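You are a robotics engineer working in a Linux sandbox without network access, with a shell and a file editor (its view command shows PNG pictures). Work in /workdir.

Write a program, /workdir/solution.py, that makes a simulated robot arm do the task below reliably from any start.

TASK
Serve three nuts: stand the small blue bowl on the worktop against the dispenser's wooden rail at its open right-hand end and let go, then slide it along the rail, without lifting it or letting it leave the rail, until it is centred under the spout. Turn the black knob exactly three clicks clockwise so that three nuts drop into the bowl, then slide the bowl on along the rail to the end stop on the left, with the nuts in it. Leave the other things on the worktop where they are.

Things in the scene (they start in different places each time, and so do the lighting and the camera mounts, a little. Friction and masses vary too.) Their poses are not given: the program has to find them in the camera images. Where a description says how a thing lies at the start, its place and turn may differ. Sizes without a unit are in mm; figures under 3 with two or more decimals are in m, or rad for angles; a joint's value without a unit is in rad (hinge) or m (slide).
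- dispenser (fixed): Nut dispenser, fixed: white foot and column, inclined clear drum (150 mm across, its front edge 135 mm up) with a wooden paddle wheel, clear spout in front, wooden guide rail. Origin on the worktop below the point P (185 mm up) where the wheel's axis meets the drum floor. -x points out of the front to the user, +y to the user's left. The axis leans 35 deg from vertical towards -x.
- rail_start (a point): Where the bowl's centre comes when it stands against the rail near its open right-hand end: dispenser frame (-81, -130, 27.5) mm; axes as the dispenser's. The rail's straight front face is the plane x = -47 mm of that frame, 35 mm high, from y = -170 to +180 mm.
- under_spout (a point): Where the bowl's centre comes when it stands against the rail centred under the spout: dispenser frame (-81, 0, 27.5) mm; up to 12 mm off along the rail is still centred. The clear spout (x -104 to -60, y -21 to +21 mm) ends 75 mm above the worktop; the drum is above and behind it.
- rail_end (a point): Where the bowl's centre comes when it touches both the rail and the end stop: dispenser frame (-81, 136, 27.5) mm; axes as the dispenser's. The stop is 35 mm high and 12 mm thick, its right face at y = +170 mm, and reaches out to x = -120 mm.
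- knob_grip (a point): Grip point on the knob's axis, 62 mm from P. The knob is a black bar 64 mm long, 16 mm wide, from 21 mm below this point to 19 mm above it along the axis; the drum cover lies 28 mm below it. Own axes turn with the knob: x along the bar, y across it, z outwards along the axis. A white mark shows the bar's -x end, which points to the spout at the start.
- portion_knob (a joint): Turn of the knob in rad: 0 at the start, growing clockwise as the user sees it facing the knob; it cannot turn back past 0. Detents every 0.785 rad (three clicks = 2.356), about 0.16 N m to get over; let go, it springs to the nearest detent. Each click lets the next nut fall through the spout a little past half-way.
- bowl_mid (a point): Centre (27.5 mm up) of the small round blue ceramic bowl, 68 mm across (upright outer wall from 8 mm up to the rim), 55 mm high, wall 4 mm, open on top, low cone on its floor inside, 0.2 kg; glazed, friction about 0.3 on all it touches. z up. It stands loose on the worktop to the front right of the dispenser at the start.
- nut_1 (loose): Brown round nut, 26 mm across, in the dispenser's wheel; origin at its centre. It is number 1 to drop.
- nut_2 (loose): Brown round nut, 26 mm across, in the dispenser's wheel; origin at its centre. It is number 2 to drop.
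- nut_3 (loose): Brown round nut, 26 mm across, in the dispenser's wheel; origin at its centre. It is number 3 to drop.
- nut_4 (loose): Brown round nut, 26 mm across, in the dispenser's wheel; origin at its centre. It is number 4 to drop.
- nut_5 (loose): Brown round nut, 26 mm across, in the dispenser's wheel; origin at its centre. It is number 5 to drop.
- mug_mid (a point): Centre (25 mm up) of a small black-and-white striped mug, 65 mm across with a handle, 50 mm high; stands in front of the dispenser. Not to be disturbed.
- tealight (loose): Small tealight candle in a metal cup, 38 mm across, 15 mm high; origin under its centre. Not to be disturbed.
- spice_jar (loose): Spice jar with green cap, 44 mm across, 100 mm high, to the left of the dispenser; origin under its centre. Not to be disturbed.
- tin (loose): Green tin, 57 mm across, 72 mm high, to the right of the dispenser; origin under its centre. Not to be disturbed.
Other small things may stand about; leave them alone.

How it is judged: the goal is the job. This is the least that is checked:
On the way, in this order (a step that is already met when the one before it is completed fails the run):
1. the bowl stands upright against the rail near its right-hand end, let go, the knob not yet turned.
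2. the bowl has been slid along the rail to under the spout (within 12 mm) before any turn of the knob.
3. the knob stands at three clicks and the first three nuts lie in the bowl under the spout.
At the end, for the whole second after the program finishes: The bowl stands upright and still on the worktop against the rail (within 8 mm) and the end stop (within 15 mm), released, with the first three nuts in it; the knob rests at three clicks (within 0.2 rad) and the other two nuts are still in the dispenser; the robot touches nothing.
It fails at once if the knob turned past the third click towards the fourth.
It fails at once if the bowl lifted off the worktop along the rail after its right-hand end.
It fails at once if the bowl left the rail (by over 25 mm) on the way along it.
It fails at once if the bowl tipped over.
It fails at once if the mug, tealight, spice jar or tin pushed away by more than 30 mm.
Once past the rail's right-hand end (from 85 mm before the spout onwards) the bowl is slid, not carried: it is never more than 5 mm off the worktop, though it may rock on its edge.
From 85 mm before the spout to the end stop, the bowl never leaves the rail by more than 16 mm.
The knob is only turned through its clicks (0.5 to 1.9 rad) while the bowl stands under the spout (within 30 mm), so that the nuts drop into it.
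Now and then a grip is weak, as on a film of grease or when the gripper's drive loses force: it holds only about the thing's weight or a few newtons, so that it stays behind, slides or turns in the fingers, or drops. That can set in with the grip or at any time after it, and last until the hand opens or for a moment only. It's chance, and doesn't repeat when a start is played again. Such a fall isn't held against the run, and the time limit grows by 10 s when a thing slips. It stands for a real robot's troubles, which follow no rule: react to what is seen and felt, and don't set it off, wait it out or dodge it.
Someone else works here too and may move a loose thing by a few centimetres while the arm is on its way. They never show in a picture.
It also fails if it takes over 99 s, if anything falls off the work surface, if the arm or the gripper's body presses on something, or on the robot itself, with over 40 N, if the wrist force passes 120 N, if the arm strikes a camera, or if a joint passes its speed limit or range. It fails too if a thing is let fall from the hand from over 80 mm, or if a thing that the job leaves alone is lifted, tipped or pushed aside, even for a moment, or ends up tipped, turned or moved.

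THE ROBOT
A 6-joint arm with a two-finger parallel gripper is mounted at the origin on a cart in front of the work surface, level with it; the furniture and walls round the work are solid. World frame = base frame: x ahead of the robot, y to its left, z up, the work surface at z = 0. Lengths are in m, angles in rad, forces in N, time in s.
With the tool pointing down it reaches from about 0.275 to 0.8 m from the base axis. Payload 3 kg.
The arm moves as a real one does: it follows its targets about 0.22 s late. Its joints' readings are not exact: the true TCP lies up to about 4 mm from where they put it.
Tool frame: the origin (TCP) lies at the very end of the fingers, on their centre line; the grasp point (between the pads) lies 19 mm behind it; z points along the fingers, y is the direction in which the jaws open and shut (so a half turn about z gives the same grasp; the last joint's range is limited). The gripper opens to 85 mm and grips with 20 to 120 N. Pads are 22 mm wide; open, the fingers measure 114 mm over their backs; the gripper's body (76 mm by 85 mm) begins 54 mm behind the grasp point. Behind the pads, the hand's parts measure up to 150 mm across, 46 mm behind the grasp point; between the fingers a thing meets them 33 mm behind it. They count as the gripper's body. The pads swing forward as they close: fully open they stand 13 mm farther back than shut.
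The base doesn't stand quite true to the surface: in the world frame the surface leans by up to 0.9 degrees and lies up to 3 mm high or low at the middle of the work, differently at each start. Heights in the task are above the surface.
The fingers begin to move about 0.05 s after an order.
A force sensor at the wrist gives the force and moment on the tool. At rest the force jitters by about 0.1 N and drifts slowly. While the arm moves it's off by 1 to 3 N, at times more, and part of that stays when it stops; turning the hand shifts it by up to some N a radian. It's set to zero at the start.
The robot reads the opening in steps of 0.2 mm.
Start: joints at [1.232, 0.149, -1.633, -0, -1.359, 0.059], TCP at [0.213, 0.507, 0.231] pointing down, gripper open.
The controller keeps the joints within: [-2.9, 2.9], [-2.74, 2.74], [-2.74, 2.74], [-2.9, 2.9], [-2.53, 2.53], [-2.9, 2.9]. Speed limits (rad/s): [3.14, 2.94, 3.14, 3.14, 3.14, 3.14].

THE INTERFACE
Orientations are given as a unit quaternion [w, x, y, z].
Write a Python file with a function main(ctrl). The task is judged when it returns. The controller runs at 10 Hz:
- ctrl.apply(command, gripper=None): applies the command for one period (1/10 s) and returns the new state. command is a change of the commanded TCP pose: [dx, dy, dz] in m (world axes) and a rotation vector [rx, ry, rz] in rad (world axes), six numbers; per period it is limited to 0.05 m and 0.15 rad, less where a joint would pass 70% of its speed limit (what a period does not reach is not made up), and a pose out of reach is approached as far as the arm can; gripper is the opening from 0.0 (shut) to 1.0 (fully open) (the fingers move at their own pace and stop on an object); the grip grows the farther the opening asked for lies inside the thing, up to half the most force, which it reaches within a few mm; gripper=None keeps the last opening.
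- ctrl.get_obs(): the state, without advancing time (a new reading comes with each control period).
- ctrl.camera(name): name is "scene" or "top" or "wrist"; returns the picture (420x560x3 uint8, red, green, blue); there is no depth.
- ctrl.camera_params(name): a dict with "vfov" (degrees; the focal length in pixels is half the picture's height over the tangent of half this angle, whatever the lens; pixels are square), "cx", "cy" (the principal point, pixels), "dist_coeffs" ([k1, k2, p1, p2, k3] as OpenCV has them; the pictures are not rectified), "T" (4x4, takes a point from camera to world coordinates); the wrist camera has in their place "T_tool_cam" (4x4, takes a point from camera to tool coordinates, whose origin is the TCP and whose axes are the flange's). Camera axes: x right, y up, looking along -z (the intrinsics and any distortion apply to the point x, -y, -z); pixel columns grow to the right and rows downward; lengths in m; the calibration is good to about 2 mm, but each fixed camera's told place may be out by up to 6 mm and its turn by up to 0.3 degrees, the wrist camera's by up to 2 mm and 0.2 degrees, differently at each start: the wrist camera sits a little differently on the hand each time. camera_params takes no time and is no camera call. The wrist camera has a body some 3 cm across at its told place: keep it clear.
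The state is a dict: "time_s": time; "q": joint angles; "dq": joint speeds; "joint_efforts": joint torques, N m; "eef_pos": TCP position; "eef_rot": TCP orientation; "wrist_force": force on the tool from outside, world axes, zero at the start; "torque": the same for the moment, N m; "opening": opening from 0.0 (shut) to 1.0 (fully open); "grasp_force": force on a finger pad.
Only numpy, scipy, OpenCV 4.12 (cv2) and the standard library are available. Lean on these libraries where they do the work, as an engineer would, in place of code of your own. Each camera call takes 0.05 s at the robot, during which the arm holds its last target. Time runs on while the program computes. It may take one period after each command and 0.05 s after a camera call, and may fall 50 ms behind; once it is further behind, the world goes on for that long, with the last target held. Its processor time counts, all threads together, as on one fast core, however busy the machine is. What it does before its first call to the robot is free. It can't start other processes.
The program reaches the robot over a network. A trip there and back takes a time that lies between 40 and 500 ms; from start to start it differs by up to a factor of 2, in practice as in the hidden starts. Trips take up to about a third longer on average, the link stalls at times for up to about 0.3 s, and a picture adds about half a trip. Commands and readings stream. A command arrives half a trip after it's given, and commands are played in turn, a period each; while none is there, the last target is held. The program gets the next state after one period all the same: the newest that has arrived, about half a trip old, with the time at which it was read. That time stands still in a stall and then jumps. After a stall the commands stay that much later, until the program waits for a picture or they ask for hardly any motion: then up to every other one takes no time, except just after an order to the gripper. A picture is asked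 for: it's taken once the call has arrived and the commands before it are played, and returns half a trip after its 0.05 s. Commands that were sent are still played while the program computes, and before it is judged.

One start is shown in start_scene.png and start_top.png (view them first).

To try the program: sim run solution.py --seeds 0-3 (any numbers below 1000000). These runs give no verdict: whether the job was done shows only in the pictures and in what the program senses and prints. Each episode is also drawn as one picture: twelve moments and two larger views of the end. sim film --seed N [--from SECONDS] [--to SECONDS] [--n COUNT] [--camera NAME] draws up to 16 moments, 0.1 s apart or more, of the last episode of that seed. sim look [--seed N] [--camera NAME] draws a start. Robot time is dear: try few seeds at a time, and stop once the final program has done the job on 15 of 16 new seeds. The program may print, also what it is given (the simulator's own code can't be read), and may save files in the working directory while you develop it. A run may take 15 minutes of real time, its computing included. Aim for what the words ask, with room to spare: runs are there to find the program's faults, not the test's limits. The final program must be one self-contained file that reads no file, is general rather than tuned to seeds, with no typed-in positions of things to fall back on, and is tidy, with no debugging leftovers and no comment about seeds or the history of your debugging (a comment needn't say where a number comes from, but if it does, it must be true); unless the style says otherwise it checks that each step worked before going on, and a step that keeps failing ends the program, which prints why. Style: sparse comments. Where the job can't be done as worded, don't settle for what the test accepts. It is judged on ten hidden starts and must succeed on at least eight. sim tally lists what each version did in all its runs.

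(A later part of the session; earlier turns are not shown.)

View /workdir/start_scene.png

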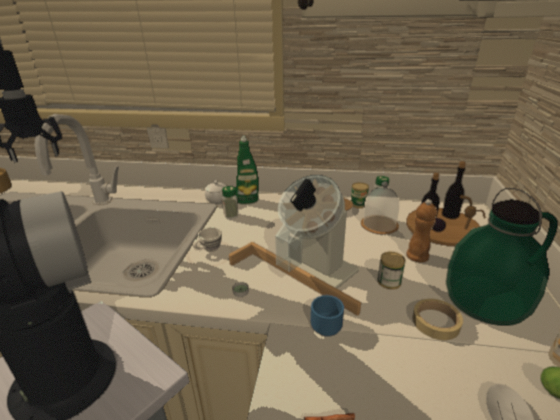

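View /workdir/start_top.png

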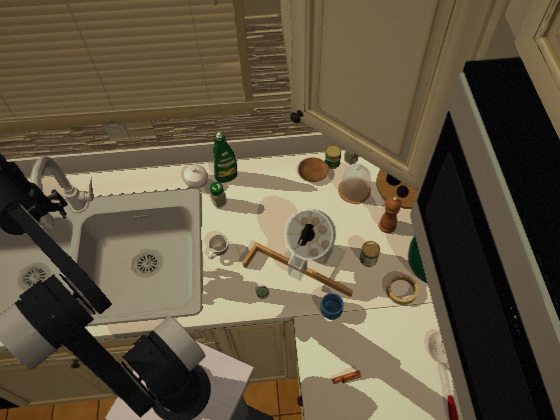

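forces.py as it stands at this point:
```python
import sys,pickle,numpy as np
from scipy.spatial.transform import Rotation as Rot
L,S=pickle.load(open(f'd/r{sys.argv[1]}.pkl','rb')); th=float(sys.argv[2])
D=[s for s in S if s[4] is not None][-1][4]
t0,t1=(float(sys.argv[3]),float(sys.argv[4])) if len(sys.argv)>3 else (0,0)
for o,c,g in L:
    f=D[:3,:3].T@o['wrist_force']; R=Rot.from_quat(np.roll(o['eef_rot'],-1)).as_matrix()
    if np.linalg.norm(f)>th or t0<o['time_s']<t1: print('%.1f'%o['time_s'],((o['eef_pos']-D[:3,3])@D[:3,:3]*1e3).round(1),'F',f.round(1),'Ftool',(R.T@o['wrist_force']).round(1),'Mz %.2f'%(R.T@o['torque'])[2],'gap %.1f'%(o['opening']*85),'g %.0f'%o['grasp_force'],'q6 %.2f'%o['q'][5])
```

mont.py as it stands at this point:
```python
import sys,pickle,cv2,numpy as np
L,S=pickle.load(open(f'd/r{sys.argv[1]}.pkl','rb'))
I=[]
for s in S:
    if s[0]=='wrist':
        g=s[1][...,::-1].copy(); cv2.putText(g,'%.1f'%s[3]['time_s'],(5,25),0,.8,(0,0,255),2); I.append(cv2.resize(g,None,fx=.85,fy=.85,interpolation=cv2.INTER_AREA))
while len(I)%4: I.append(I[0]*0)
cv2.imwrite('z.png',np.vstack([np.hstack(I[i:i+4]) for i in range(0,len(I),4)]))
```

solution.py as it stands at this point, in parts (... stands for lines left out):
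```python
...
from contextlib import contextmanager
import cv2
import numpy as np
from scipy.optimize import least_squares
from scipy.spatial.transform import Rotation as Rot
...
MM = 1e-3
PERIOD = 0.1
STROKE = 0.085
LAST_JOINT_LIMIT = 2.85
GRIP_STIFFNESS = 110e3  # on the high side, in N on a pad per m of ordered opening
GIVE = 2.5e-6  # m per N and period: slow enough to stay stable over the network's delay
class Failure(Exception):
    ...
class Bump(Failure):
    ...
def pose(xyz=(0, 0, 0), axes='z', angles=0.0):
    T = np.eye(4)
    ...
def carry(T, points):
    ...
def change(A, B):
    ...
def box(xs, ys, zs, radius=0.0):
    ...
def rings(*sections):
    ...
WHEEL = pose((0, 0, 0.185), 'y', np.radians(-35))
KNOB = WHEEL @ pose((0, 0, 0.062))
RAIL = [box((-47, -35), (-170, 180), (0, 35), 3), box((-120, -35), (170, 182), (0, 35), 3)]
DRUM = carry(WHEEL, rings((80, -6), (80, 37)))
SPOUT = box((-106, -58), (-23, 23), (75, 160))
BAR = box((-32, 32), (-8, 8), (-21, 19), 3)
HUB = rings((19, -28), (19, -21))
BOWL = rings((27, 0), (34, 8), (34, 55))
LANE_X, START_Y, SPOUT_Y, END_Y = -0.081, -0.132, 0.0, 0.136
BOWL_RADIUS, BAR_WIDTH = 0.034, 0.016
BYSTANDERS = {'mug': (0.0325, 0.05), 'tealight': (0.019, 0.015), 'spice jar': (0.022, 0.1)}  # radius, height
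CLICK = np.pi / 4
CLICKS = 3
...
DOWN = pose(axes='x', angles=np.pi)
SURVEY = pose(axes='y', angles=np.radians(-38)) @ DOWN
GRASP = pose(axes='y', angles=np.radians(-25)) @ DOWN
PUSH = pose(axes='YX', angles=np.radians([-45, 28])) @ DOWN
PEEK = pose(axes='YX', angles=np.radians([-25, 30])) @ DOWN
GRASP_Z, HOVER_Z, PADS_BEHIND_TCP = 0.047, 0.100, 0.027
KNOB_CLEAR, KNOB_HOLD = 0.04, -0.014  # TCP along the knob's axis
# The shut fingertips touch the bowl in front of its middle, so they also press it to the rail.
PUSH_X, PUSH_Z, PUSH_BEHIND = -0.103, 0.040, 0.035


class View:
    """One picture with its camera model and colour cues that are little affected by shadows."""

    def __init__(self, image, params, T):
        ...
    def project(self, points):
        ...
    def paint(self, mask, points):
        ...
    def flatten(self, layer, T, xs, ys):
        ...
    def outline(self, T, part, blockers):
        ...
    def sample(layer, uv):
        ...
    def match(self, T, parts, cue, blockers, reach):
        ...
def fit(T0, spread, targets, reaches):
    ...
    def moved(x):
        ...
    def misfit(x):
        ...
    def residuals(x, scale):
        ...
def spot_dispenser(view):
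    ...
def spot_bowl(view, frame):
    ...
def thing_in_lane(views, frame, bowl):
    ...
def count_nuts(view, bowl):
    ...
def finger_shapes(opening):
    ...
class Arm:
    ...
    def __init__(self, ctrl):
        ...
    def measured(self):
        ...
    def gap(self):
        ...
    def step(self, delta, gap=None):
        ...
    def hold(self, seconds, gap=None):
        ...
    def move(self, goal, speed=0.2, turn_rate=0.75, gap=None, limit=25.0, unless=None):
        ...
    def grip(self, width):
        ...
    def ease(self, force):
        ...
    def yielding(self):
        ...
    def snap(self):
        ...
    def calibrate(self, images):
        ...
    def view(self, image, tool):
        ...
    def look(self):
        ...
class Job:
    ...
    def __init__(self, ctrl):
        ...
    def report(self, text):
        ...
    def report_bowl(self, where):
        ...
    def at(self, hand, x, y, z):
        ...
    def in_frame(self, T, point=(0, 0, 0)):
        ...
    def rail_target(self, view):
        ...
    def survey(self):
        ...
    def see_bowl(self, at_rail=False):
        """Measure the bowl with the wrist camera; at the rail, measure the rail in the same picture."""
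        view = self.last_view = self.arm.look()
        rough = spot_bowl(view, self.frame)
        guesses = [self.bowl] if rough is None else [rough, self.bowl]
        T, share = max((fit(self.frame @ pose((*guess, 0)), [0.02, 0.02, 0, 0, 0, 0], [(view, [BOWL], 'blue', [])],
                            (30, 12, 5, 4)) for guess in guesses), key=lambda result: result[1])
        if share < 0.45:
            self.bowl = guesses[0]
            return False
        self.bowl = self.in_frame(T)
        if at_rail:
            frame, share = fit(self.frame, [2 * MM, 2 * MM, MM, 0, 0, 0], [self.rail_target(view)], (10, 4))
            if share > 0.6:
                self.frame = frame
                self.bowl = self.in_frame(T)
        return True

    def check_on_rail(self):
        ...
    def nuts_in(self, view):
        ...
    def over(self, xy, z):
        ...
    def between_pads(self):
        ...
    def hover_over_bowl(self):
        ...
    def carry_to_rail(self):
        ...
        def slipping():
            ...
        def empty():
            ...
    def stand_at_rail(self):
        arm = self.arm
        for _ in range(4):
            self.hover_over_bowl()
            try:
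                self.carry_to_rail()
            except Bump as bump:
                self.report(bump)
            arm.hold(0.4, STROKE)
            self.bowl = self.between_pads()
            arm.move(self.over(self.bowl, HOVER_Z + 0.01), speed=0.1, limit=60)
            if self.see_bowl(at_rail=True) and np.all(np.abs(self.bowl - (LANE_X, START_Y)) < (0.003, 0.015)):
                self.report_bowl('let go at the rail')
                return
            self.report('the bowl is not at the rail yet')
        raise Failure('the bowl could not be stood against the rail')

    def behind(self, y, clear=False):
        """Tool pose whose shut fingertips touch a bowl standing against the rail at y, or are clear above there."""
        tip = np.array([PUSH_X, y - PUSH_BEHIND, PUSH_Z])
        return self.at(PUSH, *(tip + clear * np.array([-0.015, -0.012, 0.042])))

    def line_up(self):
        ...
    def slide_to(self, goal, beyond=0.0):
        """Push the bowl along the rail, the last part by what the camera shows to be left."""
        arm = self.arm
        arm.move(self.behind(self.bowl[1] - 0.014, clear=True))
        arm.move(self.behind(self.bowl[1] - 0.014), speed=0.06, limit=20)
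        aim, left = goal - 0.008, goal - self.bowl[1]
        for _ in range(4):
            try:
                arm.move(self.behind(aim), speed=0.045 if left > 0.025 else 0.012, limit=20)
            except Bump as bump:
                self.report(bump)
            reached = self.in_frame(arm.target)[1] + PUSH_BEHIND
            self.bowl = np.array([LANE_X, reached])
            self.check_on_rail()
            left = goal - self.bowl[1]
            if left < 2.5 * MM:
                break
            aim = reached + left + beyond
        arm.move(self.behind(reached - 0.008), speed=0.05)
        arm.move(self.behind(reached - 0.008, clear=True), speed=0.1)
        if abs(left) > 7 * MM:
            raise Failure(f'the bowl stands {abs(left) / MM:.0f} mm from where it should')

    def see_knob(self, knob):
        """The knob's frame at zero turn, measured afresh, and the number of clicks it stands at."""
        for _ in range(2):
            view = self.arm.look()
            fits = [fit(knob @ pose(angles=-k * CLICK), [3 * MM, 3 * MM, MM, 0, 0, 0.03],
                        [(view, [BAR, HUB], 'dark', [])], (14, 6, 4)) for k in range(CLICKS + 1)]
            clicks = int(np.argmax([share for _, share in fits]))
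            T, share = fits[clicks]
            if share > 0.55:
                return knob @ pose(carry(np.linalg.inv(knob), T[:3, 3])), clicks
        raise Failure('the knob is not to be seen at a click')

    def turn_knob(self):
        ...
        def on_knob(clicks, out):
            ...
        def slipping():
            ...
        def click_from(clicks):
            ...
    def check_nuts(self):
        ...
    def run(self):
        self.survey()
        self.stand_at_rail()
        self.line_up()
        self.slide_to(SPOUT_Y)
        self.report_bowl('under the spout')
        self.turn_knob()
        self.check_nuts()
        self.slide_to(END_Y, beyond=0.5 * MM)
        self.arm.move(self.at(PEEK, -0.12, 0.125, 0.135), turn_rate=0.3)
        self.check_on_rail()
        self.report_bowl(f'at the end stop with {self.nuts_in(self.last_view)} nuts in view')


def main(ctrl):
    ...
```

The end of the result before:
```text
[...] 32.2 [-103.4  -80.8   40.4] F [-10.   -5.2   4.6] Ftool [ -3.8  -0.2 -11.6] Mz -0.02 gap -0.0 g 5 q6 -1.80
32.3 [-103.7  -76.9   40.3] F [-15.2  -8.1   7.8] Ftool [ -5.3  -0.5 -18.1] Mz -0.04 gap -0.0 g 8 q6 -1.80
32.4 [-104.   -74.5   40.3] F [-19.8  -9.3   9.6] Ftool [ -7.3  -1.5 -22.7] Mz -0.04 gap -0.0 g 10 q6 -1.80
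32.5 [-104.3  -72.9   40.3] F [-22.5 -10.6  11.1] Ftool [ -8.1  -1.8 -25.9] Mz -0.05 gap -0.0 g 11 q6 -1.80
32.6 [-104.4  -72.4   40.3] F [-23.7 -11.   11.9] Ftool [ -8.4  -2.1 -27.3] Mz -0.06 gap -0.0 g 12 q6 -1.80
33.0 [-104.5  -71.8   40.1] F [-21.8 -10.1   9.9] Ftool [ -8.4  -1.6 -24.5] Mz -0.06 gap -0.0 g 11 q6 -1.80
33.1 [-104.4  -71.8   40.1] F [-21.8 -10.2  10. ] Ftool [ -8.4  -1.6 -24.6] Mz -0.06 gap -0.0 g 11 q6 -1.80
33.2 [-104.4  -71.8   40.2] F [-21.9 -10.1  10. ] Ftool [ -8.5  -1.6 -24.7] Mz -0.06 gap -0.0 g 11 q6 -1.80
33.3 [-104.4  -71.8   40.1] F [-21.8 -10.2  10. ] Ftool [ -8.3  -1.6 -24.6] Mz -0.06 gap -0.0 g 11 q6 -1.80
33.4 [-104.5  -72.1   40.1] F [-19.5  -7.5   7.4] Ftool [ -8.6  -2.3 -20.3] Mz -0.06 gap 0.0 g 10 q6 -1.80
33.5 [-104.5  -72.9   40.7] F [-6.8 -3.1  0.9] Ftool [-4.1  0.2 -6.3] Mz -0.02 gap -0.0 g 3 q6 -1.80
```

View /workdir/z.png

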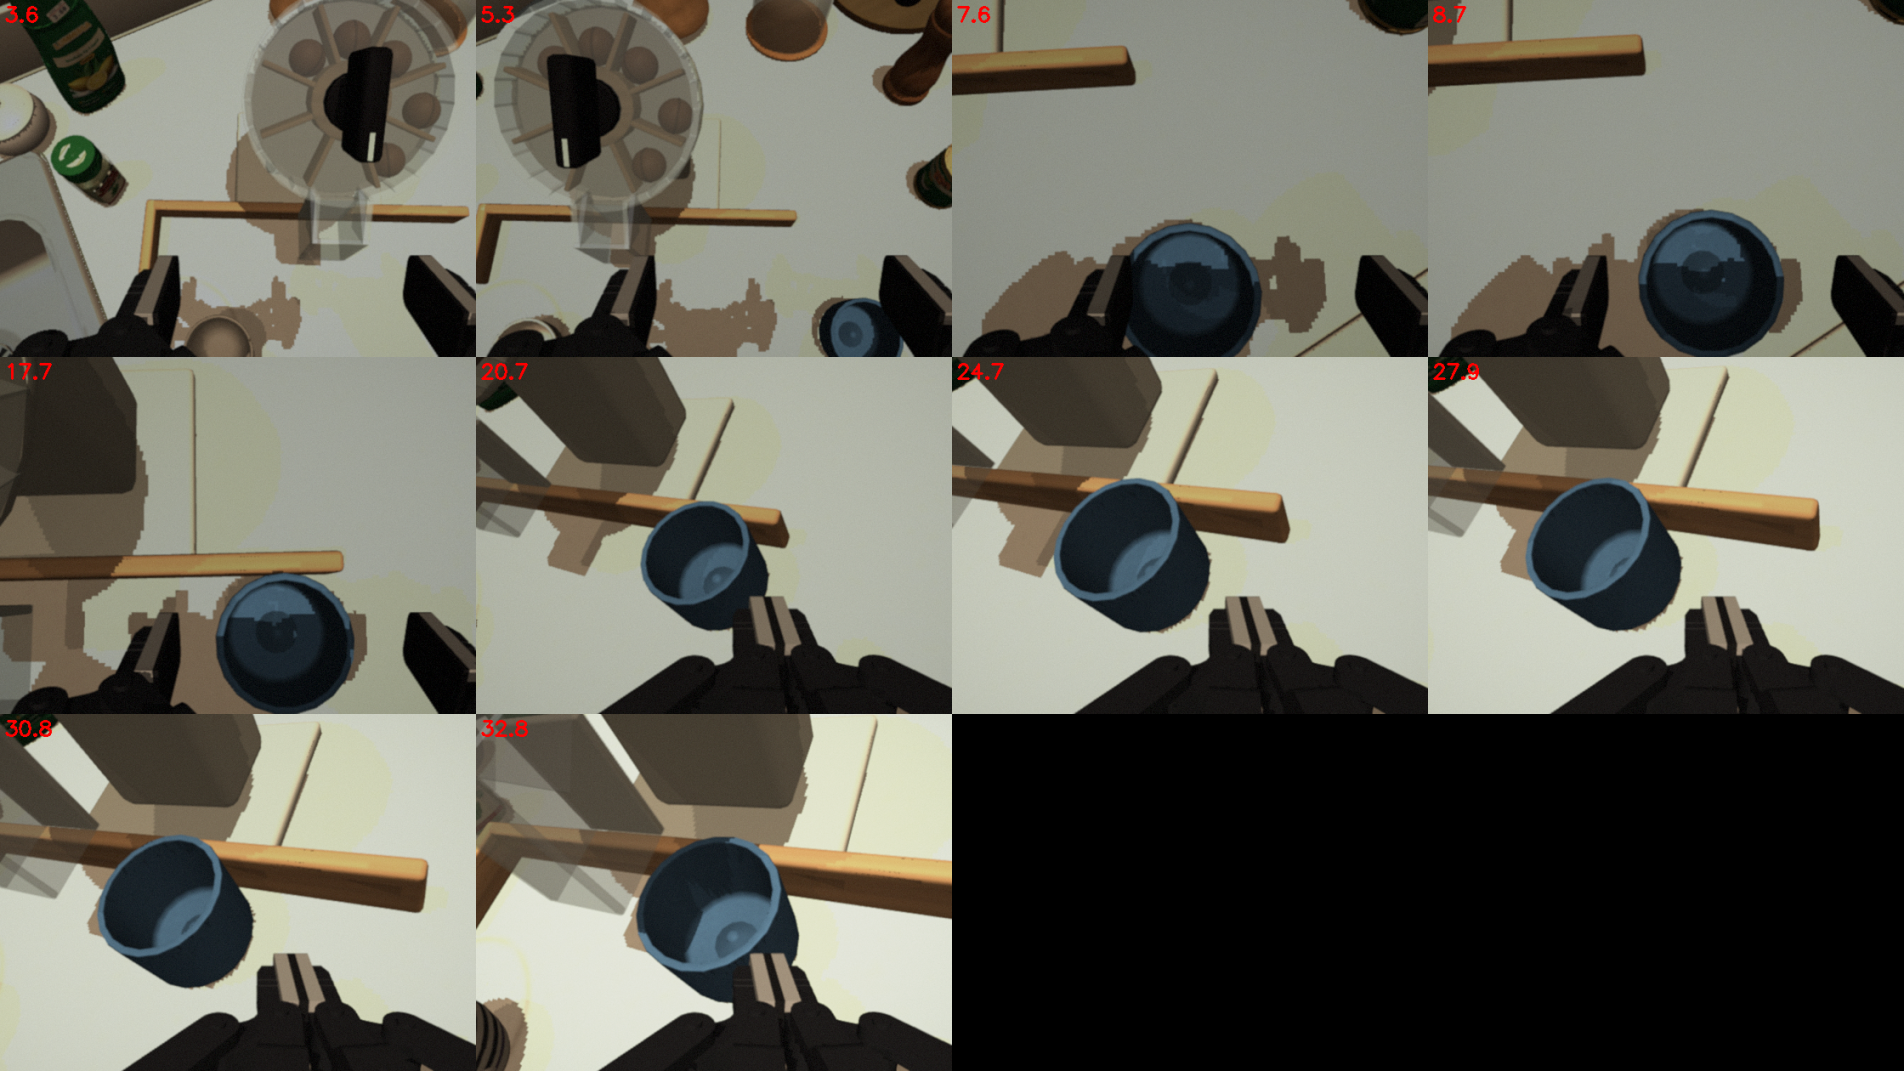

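```bash
cd /workdir; python3 - <<'E'
s=open('solution.py').read()
s=s.replace('''# The shut fingertips touch the bowl in front of its middle, so they also press it to the rail.
PUSH_X, PUSH_Z, PUSH_BEHIND = -0.103, 0.040, 0.035''','''# The shut fingertips touch the bowl a little in front of its middle: enough to keep it on the rail,
# too little to wedge it there.
PUSH_X, PUSH_Z, PUSH_BEHIND = -0.0955, 0.0325, 0.0375''')
s=s.replace("[-0.015, -0.012, 0.042]","[-0.02, -0.011, 0.049]")
open('solution.py','w').write(s)
E
OMP_NUM_THREADS=1 python3 dry.py | cut -c1-200 | sed -n '1p;5p;11p;17p'; cat solution.py logger.txt > dev.py; sim run dev.py --seeds 1000-1000; python3 forces.py 15 3 | awk '($1>20&&$1<30)||$1>46' | cut -c1-100 | head -50; python3 forces.py 15 100 51.5 55 | cut -c1-70
```

```text
(0.525, -0.2, -11, -0.11, -0.09) t=51 v=0.46@36.7 j6 qmax=[1.24 0.96 2.47 1.36 1.49 2.08] {'hand-drum': (14, 28.2), 'hand-spout': (4, 44.9), 'hand-rail': (14, 11.1), 'cam-drum': (7, 8.5), 'cam-spout':
(0.525, 0.04, -11, -0.11, -0.3) t=54 v=0.73@52.2 j6 qmax=[1.23 1.06 2.72 2.07 1.36 2.39] {'hand-drum': (14, 33.4), 'hand-spout': (4, 48.0), 'hand-rail': (14, 12.2), 'cam-spout': (13, 48.3)}
(0.6, 0.04, -11, -0.2, -0.3) t=55 v=0.69@53.5 j6 qmax=[1.23 0.74 2.53 2.07 1.36 2.44] {'hand-drum': (14, 34.1), 'hand-spout': (4, 48.7), 'hand-rail': (14, 12.8), 'cam-spout': (13, 49.0)}
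(0.69, 0.04, -11, -0.33, -0.3) t=56 v=0.63@54.9 j6 qmax=[1.23 0.61 2.62 1.97 1.36 2.49] {'hand-drum': (14, 35.5), 'hand-spout': (4, 50.1), 'hand-rail': (14, 14.2), 'cam-spout': (13, 50.4)}
seed 1000: ran (65.76 s, 0.92 s of it while the program computed)
  peaks (forces smoothed over 0.04 s; joint_speed as a share of its limit): {'wrist_N': 36.54, 'joint_speed': 0.47}; upsets: ['bowl was moved 30 mm at 5.4 s']
  printed:
      5.3 s  dispenser found (94% of its outline fits)
     11.7 s  the grip on the bowl went weak
     13.8 s  the bowl is not at the rail yet
     23.1 s  bowl let go at the rail: 0.7 mm off the rail, -131.7 mm along it
     33.8 s  bowl under the spout: 0.9 mm off the rail, 0.1 mm along it
     47.6 s  knob at 3 clicks
     64.3 s  bowl at the end stop with 3 nuts in view: -0.8 mm off the rail, 135.6 mm along it
    log 15
seed 1000 drawn, picture: /workdir/pics/film_23_1000.png
1 run
20.6 [ -76.7 -131.8   23.7] F [-6.1  2.  14. ] Ftool [  0.4  -1.9 -15.3] Mz -0.00 gap 65.6 g 26 q6 -
20.7 [ -76.  -132.    23.7] F [-3.8  0.9  7.5] Ftool [-0.3 -0.8 -8.4] Mz -0.02 gap 65.6 g 25 q6 -0.5
20.8 [ -74.7 -132.5   23.7] F [-3.4  0.4  6.8] Ftool [-0.2 -0.3 -7.6] Mz -0.03 gap 65.6 g 25 q6 -0.5
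20.9 [ -73.2 -132.9   23.8] F [-3.4 -0.4  6.1] Ftool [-0.5  0.5 -7. ] Mz -0.03 gap 65.6 g 25 q6 -0.5
21.0 [ -71.7 -132.7   23.8] F [-3.6 -0.5  6.3] Ftool [-0.5  0.6 -7.2] Mz -0.03 gap 65.6 g 25 q6 -0.5
21.1 [ -70.3 -132.6   23.8] F [-13.5  -0.2  15.6] Ftool [ -5.6   0.5 -19.9] Mz -0.05 gap 65.6 g 26 q
21.2 [ -70.  -132.5   23.6] F [-21.3   2.5  23.2] Ftool [ -9.5  -2.  -30. ] Mz -0.17 gap 65.6 g 27 q
21.3 [ -69.8 -132.5   23.5] F [-22.1   2.5  22.9] Ftool [-10.4  -2.  -30.2] Mz -0.16 gap 65.6 g 27 q
21.4 [ -69.7 -132.5   23.5] F [-22.5   1.9  22.9] Ftool [-10.7  -1.4 -30.3] Mz -0.14 gap 65.6 g 27 q
28.9 [ -95.1 -142.9   33.4] F [-1.4 -2.6 -1.4] Ftool [-2.   2.3 -1.2] Mz 0.00 gap -0.0 g 1 q6 -1.80
29.5 [ -95.1 -102.4   33.4] F [-2.3 -2.4 -0.4] Ftool [-1.9  1.5 -2.3] Mz 0.00 gap -0.0 g 1 q6 -1.81
29.9 [-95.2 -78.9  33.5] F [-1.9 -2.6 -0.2] Ftool [-1.5  1.7 -2.2] Mz -0.01 gap -0.0 g 1 q6 -1.81
57.4 [-95.1 -18.9  33.2] F [-1.9 -2.6 -0. ] Ftool [-1.3  1.7 -2.4] Mz -0.00 gap -0.0 g 1 q6 -1.82
61.0 [-95.3  99.1  33.1] F [-1.7 -4.5  0.4] Ftool [-0.9  3.2 -3.5] Mz 0.01 gap -0.0 g 2 q6 -1.82
61.1 [-95.2  99.3  33.1] F [-2.6 -6.   0.9] Ftool [-1.2  4.1 -5. ] Mz 0.02 gap -0.0 g 3 q6 -1.82
61.2 [-95.2  99.3  33.1] F [-2.8 -6.4  1.1] Ftool [-1.2  4.4 -5.5] Mz 0.02 gap -0.0 g 3 q6 -1.82
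61.3 [-95.2  99.3  33.1] F [-2.7 -6.6  1.1] Ftool [-1.2  4.6 -5.5] Mz 0.03 gap -0.0 g 3 q6 -1.82
61.7 [-95.2  99.3  33. ] F [-3.  -6.6  1.3] Ftool [-1.2  4.4 -5.8] Mz 0.02 gap -0.0 g 3 q6 -1.82
61.8 [-95.2  99.3  33. ] F [-2.9 -6.6  1.2] Ftool [-1.2  4.5 -5.7] Mz 0.02 gap -0.0 g 3 q6 -1.82
61.9 [-95.2  99.3  33.1] F [-2.9 -6.8  1.2] Ftool [-1.2  4.7 -5.7] Mz 0.03 gap -0.0 g 3 q6 -1.82
62.0 [-95.2  99.   33. ] F [-2.1 -3.9  0.4] Ftool [-1.2  2.6 -3.4] Mz 0.01 gap -0.0 g 2 q6 -1.82
51.5 [-150.   -30.2  280.5] F [ 0.  -0.9  0.1] Ftool [ 0.1  0.7 -0.6] 
51.6 [-150.2  -30.4  279.5] F [ 0.  -0.7 -0.2] Ftool [-0.   0.7 -0.2] 
51.7 [-150.7  -30.1  276.3] F [ 0.1 -0.4  0.9] Ftool [ 0.4 -0.  -0.8] 
51.8 [-152.7  -29.8  264.8] F [ 0.4 -1.2  1.3] Ftool [ 0.9  0.5 -1.5] 
51.9 [-157.1  -27.7  245.6] F [ 1.2 -0.4  0.3] Ftool [1.2 0.5 0. ] Mz 
52.0 [-160.2  -25.   227.8] F [-1.  -0.2  0.2] Ftool [-0.8 -0.1 -0.6] 
52.1 [-163.6  -24.4  210.6] F [-0.6 -2.1 -0.9] Ftool [-0.9  2.2 -0.5] 
52.2 [-166.3  -24.1  197.6] F [-0.8 -2.  -1.3] Ftool [-1.3  2.1 -0.2] 
52.3 [-168.3  -24.1  188.3] F [-1.  -1.1 -1.2] Ftool [-1.4  1.4  0.1] 
52.4 [-169.1  -24.2  184.1] F [-0.8 -0.2 -0.5] Ftool [-1.   0.2  0. ] 
52.5 [-169.3  -24.3  182.3] F [-0.2 -1.  -0.1] Ftool [-0.3  0.9 -0.6] 
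52.6 [-169.4  -24.4  181.7] F [-0.2 -0.8 -0.4] Ftool [-0.4  0.9 -0.2] 
52.9 [-169.6  -24.2  181. ] F [-0.3 -0.7 -0.2] Ftool [-0.3  0.6 -0.3] 
53.0 [-169.6  -24.3  180.9] F [-0.6 -0.6 -0. ] Ftool [-0.6  0.4 -0.5] 
53.1 [-169.   -24.6  180. ] F [-0.3 -0.4 -0.1] Ftool [-0.3  0.3 -0.2] 
53.2 [-167.4  -25.6  177.5] F [-0.3 -0.9 -0.2] Ftool [-0.3  0.8 -0.4] 
53.3 [-164.7  -27.3  172.6] F [-0.1 -0.8  0.4] Ftool [ 0.1  0.5 -0.7] 
53.4 [-160.8  -29.8  165.6] F [-0.9 -0.9 -0.3] Ftool [-0.9  0.7 -0.6] 
53.5 [-155.9  -33.   156.9] F [-0.8 -0.9 -0.6] Ftool [-1.   0.9 -0.4] 
53.6 [-150.6  -36.4  147.6] F [-1.1 -0.9  0.2] Ftool [-0.8  0.4 -1.1] 
53.7 [-144.   -40.8  135.6] F [-1.6 -0.5 -0.2] Ftool [-1.5  0.1 -0.8] 
53.8 [-138.3  -44.7  125.2] F [ 0.  -0.5 -0.1] Ftool [-0.   0.5 -0.2] 
53.9 [-132.3  -48.8  114.1] F [-1.5 -0.  -0.4] Ftool [-1.4 -0.3 -0.5] 
54.0 [-126.6  -53.   103.3] F [-0.2 -0.9 -0.3] Ftool [-0.4  0.8 -0.3] 
54.0 [-125.1  -54.1  100.2] F [-0.6 -0.6 -0.3] Ftool [-0.7  0.5 -0.4] 
54.2 [-119.8  -58.1   87.9] F [-1.1 -1.1 -0.1] Ftool [-0.9  0.6 -1.1] 
54.3 [-118.3  -59.3   83.6] F [-0.4 -0.2 -0.3] Ftool [-0.5  0.1 -0.1] 
54.4 [-117.6  -59.8   81.9] F [-0.5 -0.8 -0. ] Ftool [-0.4  0.5 -0.7] 
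54.5 [-117.1  -60.1   81.5] F [-0.3 -0.6 -0. ] Ftool [-0.2  0.4 -0.4] 
54.6 [-116.8  -60.2   81.4] F [-0.1 -0.3 -0.2] Ftool [-0.2  0.3 -0.1] 
54.9 [-115.7  -61.1   82. ] F [-0.3 -0.6 -0.3] Ftool [-0.5  0.5 -0.3]
```

```bash
cd /workdir; python3 - <<'E'
import pickle,numpy as np
for k,t0,t1 in ((15,10.5,12.6),(14,10.5,12.0)):
    L,S=pickle.load(open(f'd/r{k}.pkl','rb')); print(k)
    for o,c,g in L:
        if t0<o['time_s']<t1: print('  %.2f cmd %s gap %.2f F %.1f z %.1f'%(o['time_s'],g and round(g*85,2),o['opening']*85,o['grasp_force'],o['eef_pos'][2]*1e3),o['wrist_force'].round(1))
E
```

```text
15
  10.52 cmd 60.0 gap 73.89 F 0.0 z 21.2 [-0.7 -0.3  0.1]
  10.60 cmd 60.0 gap 66.04 F 63.2 z 21.5 [-4.4  5.4 33.1]
  10.72 cmd 60.0 gap 66.04 F 63.5 z 21.5 [-8.2  7.8 35.1]
  10.82 cmd None gap 65.12 F 63.8 z 21.1 [-0.2 -0.4 -1.2]
  10.92 cmd None gap 65.81 F 5.4 z 20.9 [0.  0.3 0.2]
  11.01 cmd None gap 65.81 F 4.8 z 20.9 [0.  0.2 0. ]
  11.12 cmd None gap 65.81 F 4.8 z 20.9 [-0.  -0.3 -0.1]
  11.22 cmd None gap 65.81 F 4.6 z 22.1 [-0.3 -1.  -1.2]
  11.32 cmd None gap 65.81 F 3.0 z 25.7 [-0.2  1.1 -0.3]
  11.42 cmd None gap 65.81 F 3.4 z 28.6 [-0.7  0.6 -0.3]
  11.52 cmd None gap 65.81 F 4.7 z 29.5 [-0.5 -0.1 -0.4]
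  11.62 cmd None gap 65.81 F 4.8 z 29.6 [-0.7  0.3 -0.1]
  11.72 cmd None gap 65.81 F 4.9 z 29.5 [-0.6  0.5  0.5]
  11.82 cmd None gap 65.81 F 5.2 z 27.7 [-0.6  0.8  0.9]
  11.92 cmd None gap 65.81 F 5.8 z 24.9 [-0.4 -1.5  0.8]
  12.02 cmd None gap 65.81 F 6.3 z 22.8 [-0.3 -1.7  0.9]
  12.12 cmd 85.0 gap 65.81 F 4.9 z 21.9 [-0.4 -1.5  0.4]
  12.21 cmd 85.0 gap 70.43 F 0.0 z 21.6 [-0.5 -0.8  0.2]
  12.32 cmd 85.0 gap 84.28 F 0.0 z 21.4 [-0.5 -0.3  0.3]
  12.42 cmd 85.0 gap 84.98 F 0.0 z 21.3 [-0.5 -0.3  0.1]
  12.52 cmd None gap 84.98 F 0.0 z 21.3 [-0.4 -0.3  0.1]
14
  10.53 cmd 60.0 gap 84.98 F 0.0 z 22.0 [-0.5 -0.3 -0.1]
  10.61 cmd 60.0 gap 80.59 F 0.0 z 21.5 [-0.3 -0.5 -0.1]
  10.72 cmd 60.0 gap 66.27 F 57.0 z 21.5 [-16.8   6.6  42.5]
  10.82 cmd 60.0 gap 66.04 F 63.3 z 21.6 [-11.3   5.5  35.4]
  10.93 cmd None gap 66.04 F 63.4 z 21.6 [-11.4   5.6  35.5]
  11.03 cmd None gap 66.04 F 63.4 z 21.6 [-11.4   5.7  35.5]
  11.12 cmd None gap 66.04 F 63.4 z 21.6 [-11.1   5.5  34.9]
  11.22 cmd None gap 66.04 F 67.1 z 22.8 [-0.3 -0.8 -3.3]
  11.32 cmd None gap 66.04 F 67.1 z 27.4 [-0.6  0.4 -2.7]
  11.43 cmd None gap 66.04 F 67.0 z 33.9 [-0.8  0.1 -2.5]
  11.53 cmd None gap 66.04 F 67.0 z 37.7 [-0.3 -0.7 -2.1]
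  11.62 cmd None gap 66.04 F 67.0 z 38.3 [-1.2 -0.8 -2.5]
  11.72 cmd None gap 66.04 F 67.0 z 38.7 [-0.3 -0.7 -3.3]
  11.82 cmd None gap 66.04 F 67.0 z 41.3 [-0.3 -0.1 -1.6]
  11.93 cmd None gap 66.04 F 67.0 z 42.2 [ 0.2 -0.4 -2.1]
```

```bash
cd /workdir; sed -i 's/\[-45, 28\]/[-47, 28]/; s/-0.0955, 0.0325, 0.0375/-0.095, 0.033, 0.0375/; s/0.125, 0.135), turn_rate=0.3)/0.125, 0.135), turn_rate=0.22)/' solution.py; OMP_NUM_THREADS=1 python3 dry.py | cut -c1-230 | sed -n '1p;3p;5p;9p;11p;17p'; sim run solution.py --seeds 2000-2003 | grep -v drawn; sim tally | tail -1
```

```text
(0.525, -0.2, -11, -0.11, -0.09) t=52 v=0.46@36.9 j6 qmax=[1.26 0.96 2.47 1.41 1.49 2.08] {'hand-drum': (14, 28.4), 'hand-spout': (5, 45.3), 'hand-rail': (14, 11.1), 'cam-drum': (7, 8.5), 'cam-spout': (16, 45.5)}
(0.525, -0.07, -11, -0.11, -0.15) t=52 v=0.56@37.2 j6 qmax=[1.23 0.98 2.66 1.7  1.4  2.66] {'hand-drum': (14, 28.5), 'hand-spout': (5, 45.4), 'hand-rail': (14, 11.2), 'cam-spout': (16, 45.6)}
(0.525, 0.04, -11, -0.11, -0.3) t=55 v=0.69@52.6 j6 qmax=[1.23 1.1  2.74 2.18 1.36 2.39] {'hand-drum': (14, 33.6), 'hand-spout': (5, 48.4), 'hand-rail': (14, 12.2), 'cam-spout': (16, 48.6)}
(0.6, -0.07, -11, -0.2, -0.15) t=53 v=0.55@38.0 j6 qmax=[1.23 0.68 2.5  1.77 1.36 2.67] {'hand-drum': (14, 29.3), 'hand-spout': (5, 46.2), 'hand-rail': (14, 12.0), 'cam-spout': (16, 46.4)}
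(0.6, 0.04, -11, -0.2, -0.3) t=56 v=0.56@15.8 j6 qmax=[1.23 0.74 2.55 2.18 1.36 2.44] {'hand-drum': (14, 34.2), 'hand-spout': (5, 49.0), 'hand-rail': (14, 12.8), 'cam-spout': (16, 49.2)}
(0.69, 0.04, -11, -0.33, -0.3) t=57 v=0.55@17.2 j6 qmax=[1.23 0.61 2.62 2.09 1.36 2.49] {'hand-drum': (14, 35.6), 'hand-spout': (5, 50.4), 'hand-rail': (14, 14.2), 'cam-spout': (16, 50.6)}
seed 2000: ran (43.02 s, 0.19 s of it while the program computed)
  peaks (forces smoothed over 0.04 s; joint_speed as a share of its limit): {'wrist_N': 38.22, 'joint_speed': 0.31}; upsets: ['bowl was moved 18 mm at 4.8 s']
  printed:
      5.7 s  dispenser found (97% of its outline fits)
     16.5 s  the bowl is not at the rail yet
     26.0 s  the bowl is not at the rail yet
     30.4 s  the grip on the bowl went weak
     32.5 s  the bowl is not at the rail yet
     41.7 s  the bowl is not at the rail yet
    Stopped: the bowl could not be stood against the rail.
seed 2001: ran (62.03 s, 0.44 s of it while the program computed)
  peaks (forces smoothed over 0.04 s; joint_speed as a share of its limit): {'wrist_N': 29.35, 'joint_speed': 0.43}
  printed:
      5.5 s  dispenser found (100% of its outline fits)
     17.9 s  bowl let go at the rail: 2.2 mm off the rail, -133.9 mm along it
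     28.6 s  bowl under the spout: 0.8 mm off the rail, 0.1 mm along it
     42.7 s  knob at 3 clicks
     60.6 s  bowl at the end stop with 3 nuts in view: 0.6 mm off the rail, 136.0 mm along it
seed 2002: ran (61.68 s, 0.42 s of it while the program computed)
  peaks (forces smoothed over 0.04 s; joint_speed as a share of its limit): {'wrist_N': 34.3, 'joint_speed': 0.49}
  printed:
      5.4 s  dispenser found (100% of its outline fits)
     18.2 s  bowl let go at the rail: 0.1 mm off the rail, -133.7 mm along it
     28.9 s  bowl under the spout: 0.2 mm off the rail, 0.3 mm along it
     42.8 s  knob at 3 clicks
     60.3 s  bowl at the end stop with 3 nuts in view: -0.1 mm off the rail, 135.2 mm along it
seed 2003: ran (59.46 s, 0.42 s of it while the program computed)
  peaks (forces smoothed over 0.04 s; joint_speed as a share of its limit): {'wrist_N': 37.52, 'joint_speed': 0.43}
  printed:
      5.3 s  dispenser found (94% of its outline fits)
     15.4 s  bowl let go at the rail: 0.9 mm off the rail, -132.4 mm along it
     25.9 s  bowl under the spout: 0.9 mm off the rail, -0.0 mm along it
     40.5 s  knob at 3 clicks
     58.1 s  bowl at the end stop with 3 nuts in view: -0.5 mm off the rail, 135.4 mm along it
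4 run
version 15, solution.py as it stands: 4 runs, on seeds 2000-2003; peak wrist force 38 N, highest fall 96 mm, largest shift of a thing to be left alone 0 mm
```

```bash
cd /workdir; python3 - <<'E'
s=open('solution.py').read()
s=s.replace("        self.bowl = self.in_frame(T)\n        if at_rail:","        self.bowl = self.in_frame(T); print('   bowl',(self.bowl*1e3).round(1),round(share,2))\n        if at_rail:").replace("            if share > 0.6:","            print('   rail',(change(self.frame,frame)*1e3).round(1)[:3],round(share,2))\n            if share > 0.6:").replace("        for _ in range(4):\n            self.hover_over","        for _ in range(2):\n            self.hover_over")
open('dev.py','w').write(s+open('logger.txt').read())
E
sim run dev.py --seeds 2000-2000; python3 forces.py 16 100 9.5 15.5 | cut -c1-110; python3 mont.py 16
```

View /workdir/z.png

```text
seed 2000: ran (29.31 s, 0.26 s of it while the program computed)
  peaks (forces smoothed over 0.04 s; joint_speed as a share of its limit): {'wrist_N': 37.5, 'joint_speed': 0.31}; upsets: ['bowl was moved 18 mm at 4.8 s']
  printed:
      5.7 s  dispenser found (97% of its outline fits)
       bowl [-125.4 -123. ] 1.0
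       bowl [ -86.8 -134. ] 1.0
       rail [-0.  -0.2  0. ] 0.98
     16.6 s  the bowl is not at the rail yet
       bowl [ -86.6 -133.7] 1.0
       bowl [ -85.3 -132.7] 1.0
       rail [-0.  0.  0.] 1.0
     27.9 s  the bowl is not at the rail yet
    Stopped: the bowl could not be stood against the rail
    log 16
seed 2000 drawn, picture: /workdir/pics/film_28_2000.png
1 run
9.6 [-112.5 -120.4   29.8] F [0.9 0.4 0. ] Ftool [ 0.8 -0.3  0.3] Mz -0.00 gap 85.0 g 0 q6 -1.09
9.7 [-113.  -120.6   26.7] F [ 0.  -0.1  0.6] Ftool [ 0.3  0.1 -0.5] Mz 0.01 gap 85.0 g 0 q6 -1.10
9.8 [-113.4 -121.    24.7] F [0.3 0.2 0.3] Ftool [ 0.4 -0.2 -0.1] Mz -0.00 gap 85.0 g 0 q6 -1.10
9.9 [-113.7 -121.5   23.7] F [ 0.7 -0.4  0.3] Ftool [0.7 0.5 0. ] Mz 0.01 gap 79.4 g 0 q6 -1.10
10.0 [-113.7 -121.9   23.6] F [-17.4   6.8  43.4] Ftool [  3.1  -8.  -46.5] Mz 0.04 gap 66.3 g 56 q6 -1.10
10.1 [-113.5 -122.1   23.7] F [-7.7  3.4 33.9] Ftool [  7.6  -3.9 -33.8] Mz -0.06 gap 66.0 g 64 q6 -1.10
10.2 [-113.5 -122.1   23.7] F [-7.2  4.  34. ] Ftool [  8.1  -4.5 -33.7] Mz -0.01 gap 66.0 g 64 q6 -1.10
10.3 [-113.5 -122.1   23.7] F [-7.3  3.8 34. ] Ftool [  8.1  -4.3 -33.7] Mz 0.01 gap 66.0 g 64 q6 -1.10
10.4 [-113.5 -122.1   23.7] F [-7.3  3.8 34. ] Ftool [  8.1  -4.3 -33.8] Mz 0.01 gap 66.0 g 64 q6 -1.10
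10.5 [-113.4 -122.    24.4] F [ 1.  -0.5 -2.4] Ftool [-0.1  0.6  2.6] Mz 0.00 gap 65.8 g 67 q6 -1.10
10.6 [-114.9 -121.1   28.5] F [ 0.5 -0.1 -2.6] Ftool [-0.7  0.2  2.5] Mz 0.01 gap 65.8 g 67 q6 -1.08
10.7 [-115.3 -121.5   34.3] F [ 0.1  0.2 -2.7] Ftool [-1.1 -0.2  2.5] Mz 0.01 gap 65.8 g 67 q6 -1.07
10.8 [-115.5 -122.5   37.9] F [ 0.3 -0.  -2.3] Ftool [-0.7  0.1  2.2] Mz 0.01 gap 65.8 g 67 q6 -1.06
10.9 [-113.1 -123.6   40.1] F [-0.7  0.1 -3.1] Ftool [-1.9 -0.1  2.5] Mz 0.01 gap 65.8 g 67 q6 -1.04
11.0 [-103.9 -125.9   44. ] F [ 0.2  0.1 -2. ] Ftool [-0.6 -0.1  1.9] Mz 0.01 gap 65.8 g 67 q6 -0.99
11.1 [ -94.7 -128.9   44.7] F [ 0.3  0.2 -1.3] Ftool [-0.3 -0.2  1.3] Mz 0.01 gap 65.8 g 67 q6 -0.95
11.2 [ -87.8 -130.5   44.3] F [ 0.6 -0.7 -2.7] Ftool [-0.6  0.7  2.7] Mz -0.00 gap 65.8 g 67 q6 -0.92
11.3 [ -83.5 -131.5   44. ] F [ 1.1 -0.7 -2.2] Ftool [0.1 0.7 2.5] Mz 0.00 gap 65.8 g 67 q6 -0.90
11.4 [ -80.8 -131.8   43.6] F [ 1.  -0.1 -3. ] Ftool [-0.4  0.1  3.2] Mz 0.00 gap 65.8 g 67 q6 -0.89
11.5 [ -79.1 -131.7   43.2] F [ 0.5  0.  -2.4] Ftool [-0.6 -0.   2.3] Mz 0.00 gap 65.8 g 67 q6 -0.88
11.6 [ -78.3 -131.7   42.9] F [ 0.6 -0.1 -2.5] Ftool [-0.5  0.1  2.5] Mz 0.01 gap 65.8 g 67 q6 -0.88
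11.7 [ -78.  -131.8   42. ] F [ 0.4 -0.3 -3. ] Ftool [-1.   0.3  2.9] Mz 0.01 gap 65.8 g 67 q6 -0.88
11.8 [ -78.  -132.2   40.3] F [ 0.8 -0.  -2.4] Ftool [-0.3 -0.   2.5] Mz 0.01 gap 65.8 g 67 q6 -0.88
11.9 [ -78.1 -132.6   38.1] F [ 0.1  0.7 -2.4] Ftool [-1.  -0.7  2.2] Mz 0.01 gap 65.8 g 67 q6 -0.89
12.0 [ -77.6 -132.4   35.1] F [ 0.6  0.6 -1.7] Ftool [-0.2 -0.6  1.8] Mz 0.02 gap 65.8 g 67 q6 -0.89
12.1 [ -77.2 -132.1   32.1] F [ 0.4 -0.4 -2.2] Ftool [-0.5  0.4  2.1] Mz -0.00 gap 65.8 g 67 q6 -0.90
12.1 [ -77.1 -132.1   31.6] F [ 0.4 -0.4 -2.3] Ftool [-0.6  0.4  2.2] Mz -0.01 gap 65.8 g 67 q6 -0.90
12.3 [ -76.7 -131.8   26.9] F [ 0.7 -0.1 -2.3] Ftool [-0.4  0.1  2.4] Mz 0.02 gap 65.8 g 67 q6 -0.91
12.4 [ -76.5 -131.8   25.7] F [ 0.4  0.3 -2.3] Ftool [-0.6 -0.3  2.3] Mz 0.00 gap 65.8 g 67 q6 -0.91
12.5 [ -76.4 -131.7   24.9] F [ 0.6 -0.3 -2.2] Ftool [-0.4  0.2  2.2] Mz 0.01 gap 66.3 g 45 q6 -0.91
12.6 [ -76.3 -131.7   24.6] F [ 0.4 -0.4 -2.6] Ftool [-0.7  0.4  2.6] Mz 0.01 gap 66.3 g 44 q6 -0.91
12.7 [ -76.3 -131.7   24.5] F [ 0.5 -0.4 -2.5] Ftool [-0.6  0.4  2.5] Mz -0.01 gap 66.3 g 44 q6 -0.91
12.8 [ -76.3 -131.7   24.4] F [ 0.3 -0.5 -2.7] Ftool [-0.9  0.5  2.5] Mz 0.00 gap 66.3 g 44 q6 -0.91
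12.9 [ -76.3 -131.7   24.4] F [ 0.5 -0.4 -2.6] Ftool [-0.6  0.4  2.5] Mz 0.01 gap 66.3 g 44 q6 -0.91
13.0 [ -76.3 -131.7   24.4] F [ 0.4 -0.5 -2.5] Ftool [-0.7  0.4  2.4] Mz -0.01 gap 66.5 g 37 q6 -0.91
13.1 [ -76.3 -131.7   24.3] F [ 0.5 -0.5 -2.5] Ftool [-0.6  0.5  2.5] Mz -0.01 gap 66.5 g 37 q6 -0.91
13.2 [ -76.3 -131.7   24.3] F [ 0.5 -0.4 -2.5] Ftool [-0.6  0.4  2.5] Mz -0.01 gap 66.5 g 37 q6 -0.91
13.3 [ -76.3 -131.7   24.3] F [ 0.6 -0.5 -2.5] Ftool [-0.5  0.5  2.5] Mz -0.01 gap 66.5 g 37 q6 -0.91
13.4 [ -76.3 -131.7   24.3] F [ 0.6 -0.5 -2.5] Ftool [-0.5  0.4  2.5] Mz -0.01 gap 66.5 g 37 q6 -0.91
13.5 [ -76.3 -131.7   24.3] F [ 0.6 -0.6 -2.5] Ftool [-0.5  0.5  2.5] Mz -0.01 gap 66.7 g 32 q6 -0.91
13.6 [ -76.4 -131.6   24.2] F [ 0.5 -0.5 -2.1] Ftool [-0.5  0.5  2.1] Mz -0.00 gap 66.7 g 32 q6 -0.91
13.7 [ -76.9 -131.3   23.7] F [ 1.2 -0.5  1.4] Ftool [ 1.7  0.5 -0.7] Mz 0.05 gap 66.7 g 32 q6 -0.91
13.8 [ -76.8 -131.3   23.8] F [-0.1  0.7  1.7] Ftool [ 0.7 -0.7 -1.6] Mz 0.05 gap 66.7 g 32 q6 -0.91
13.9 [ -76.9 -131.3   23.7] F [-0.   0.8  1.8] Ftool [ 0.7 -0.8 -1.7] Mz 0.03 gap 66.7 g 32 q6 -0.91
14.0 [ -76.8 -131.4   23.8] F [0.  0.8 1.8] Ftool [ 0.7 -0.8 -1.6] Mz 0.05 gap 66.7 g 32 q6 -0.91
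14.1 [ -77.1 -131.7   23.7] F [1.2 0.8 1.6] Ftool [ 1.8 -0.8 -0.9] Mz 0.06 gap 66.7 g 32 q6 -0.91
14.2 [ -77.  -131.8   23.6] F [-3.2  3.4 21.5] Ftool [  6.1  -3.3 -20.9] Mz 0.06 gap 66.7 g 33 q6 -0.91
14.3 [ -77.  -131.8   23.5] F [-9.3  6.1 38.1] Ftool [  7.6  -5.9 -38.6] Mz 0.01 gap 66.7 g 34 q6 -0.91
14.4 [ -76.5 -132.1   23.3] F [-8.1  7.7 34.7] Ftool [  7.2  -7.5 -35. ] Mz -0.03 gap 66.7 g 32 q6 -0.91
14.5 [ -75.8 -132.6   22.8] F [-6.7  7.1 29.9] Ftool [  6.4  -7.  -30. ] Mz 0.01 gap 66.7 g 28 q6 -0.91
14.6 [ -75.2 -132.9   22.4] F [-6.6  6.9 24.9] Ftool [  4.4  -6.8 -25.4] Mz -0.02 gap 66.7 g 25 q6 -0.91
14.6 [ -75.2 -132.9   22.4] F [-6.6  6.9 24.9] Ftool [  4.4  -6.8 -25.4] Mz -0.02 gap 66.7 g 25 q6 -0.91
14.8 [ -74.3 -133.6   21.5] F [-3.5  4.2 18.3] Ftool [  4.4  -4.2 -18.1] Mz -0.03 gap 66.7 g 18 q6 -0.90
14.9 [ -74.2 -133.6   21.3] F [-3.7  4.8 18.7] Ftool [  4.4  -4.8 -18.5] Mz -0.03 gap 66.7 g 17 q6 -0.90
15.0 [ -74.2 -133.7   21.1] F [ 0.3  0.8 -0.4] Ftool [ 0.1 -0.9  0.4] Mz 0.00 gap 68.1 g 0 q6 -0.90
15.1 [ -74.1 -133.8   20.5] F [ 0.1 -0.3 -0.1] Ftool [0.1 0.3 0.1] Mz 0.00 gap 80.1 g 0 q6 -0.90
15.2 [ -73.1 -132.6   20.5] F [ 0.7 -0.  -0.2] Ftool [0.5 0.  0.5] Mz 0.01 gap 85.0 g 0 q6 -0.90
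15.3 [ -71.  -132.3   21.8] F [ 0.4 -0.   0. ] Ftool [0.4 0.  0.1] Mz 0.00 gap 85.0 g 0 q6 -0.90
15.4 [ -69.6 -132.    22.6] F [0.2 0.1 0.2] Ftool [ 0.3 -0.1 -0.1] Mz 0.02 gap 85.0 g 0 q6 -0.90
15.5 [ -69.2 -131.9   22.9] F [0.3 0.1 0.1] Ftool [ 0.4 -0.1  0. ] Mz 0.00 gap 85.0 g 0 q6 -0.90
```

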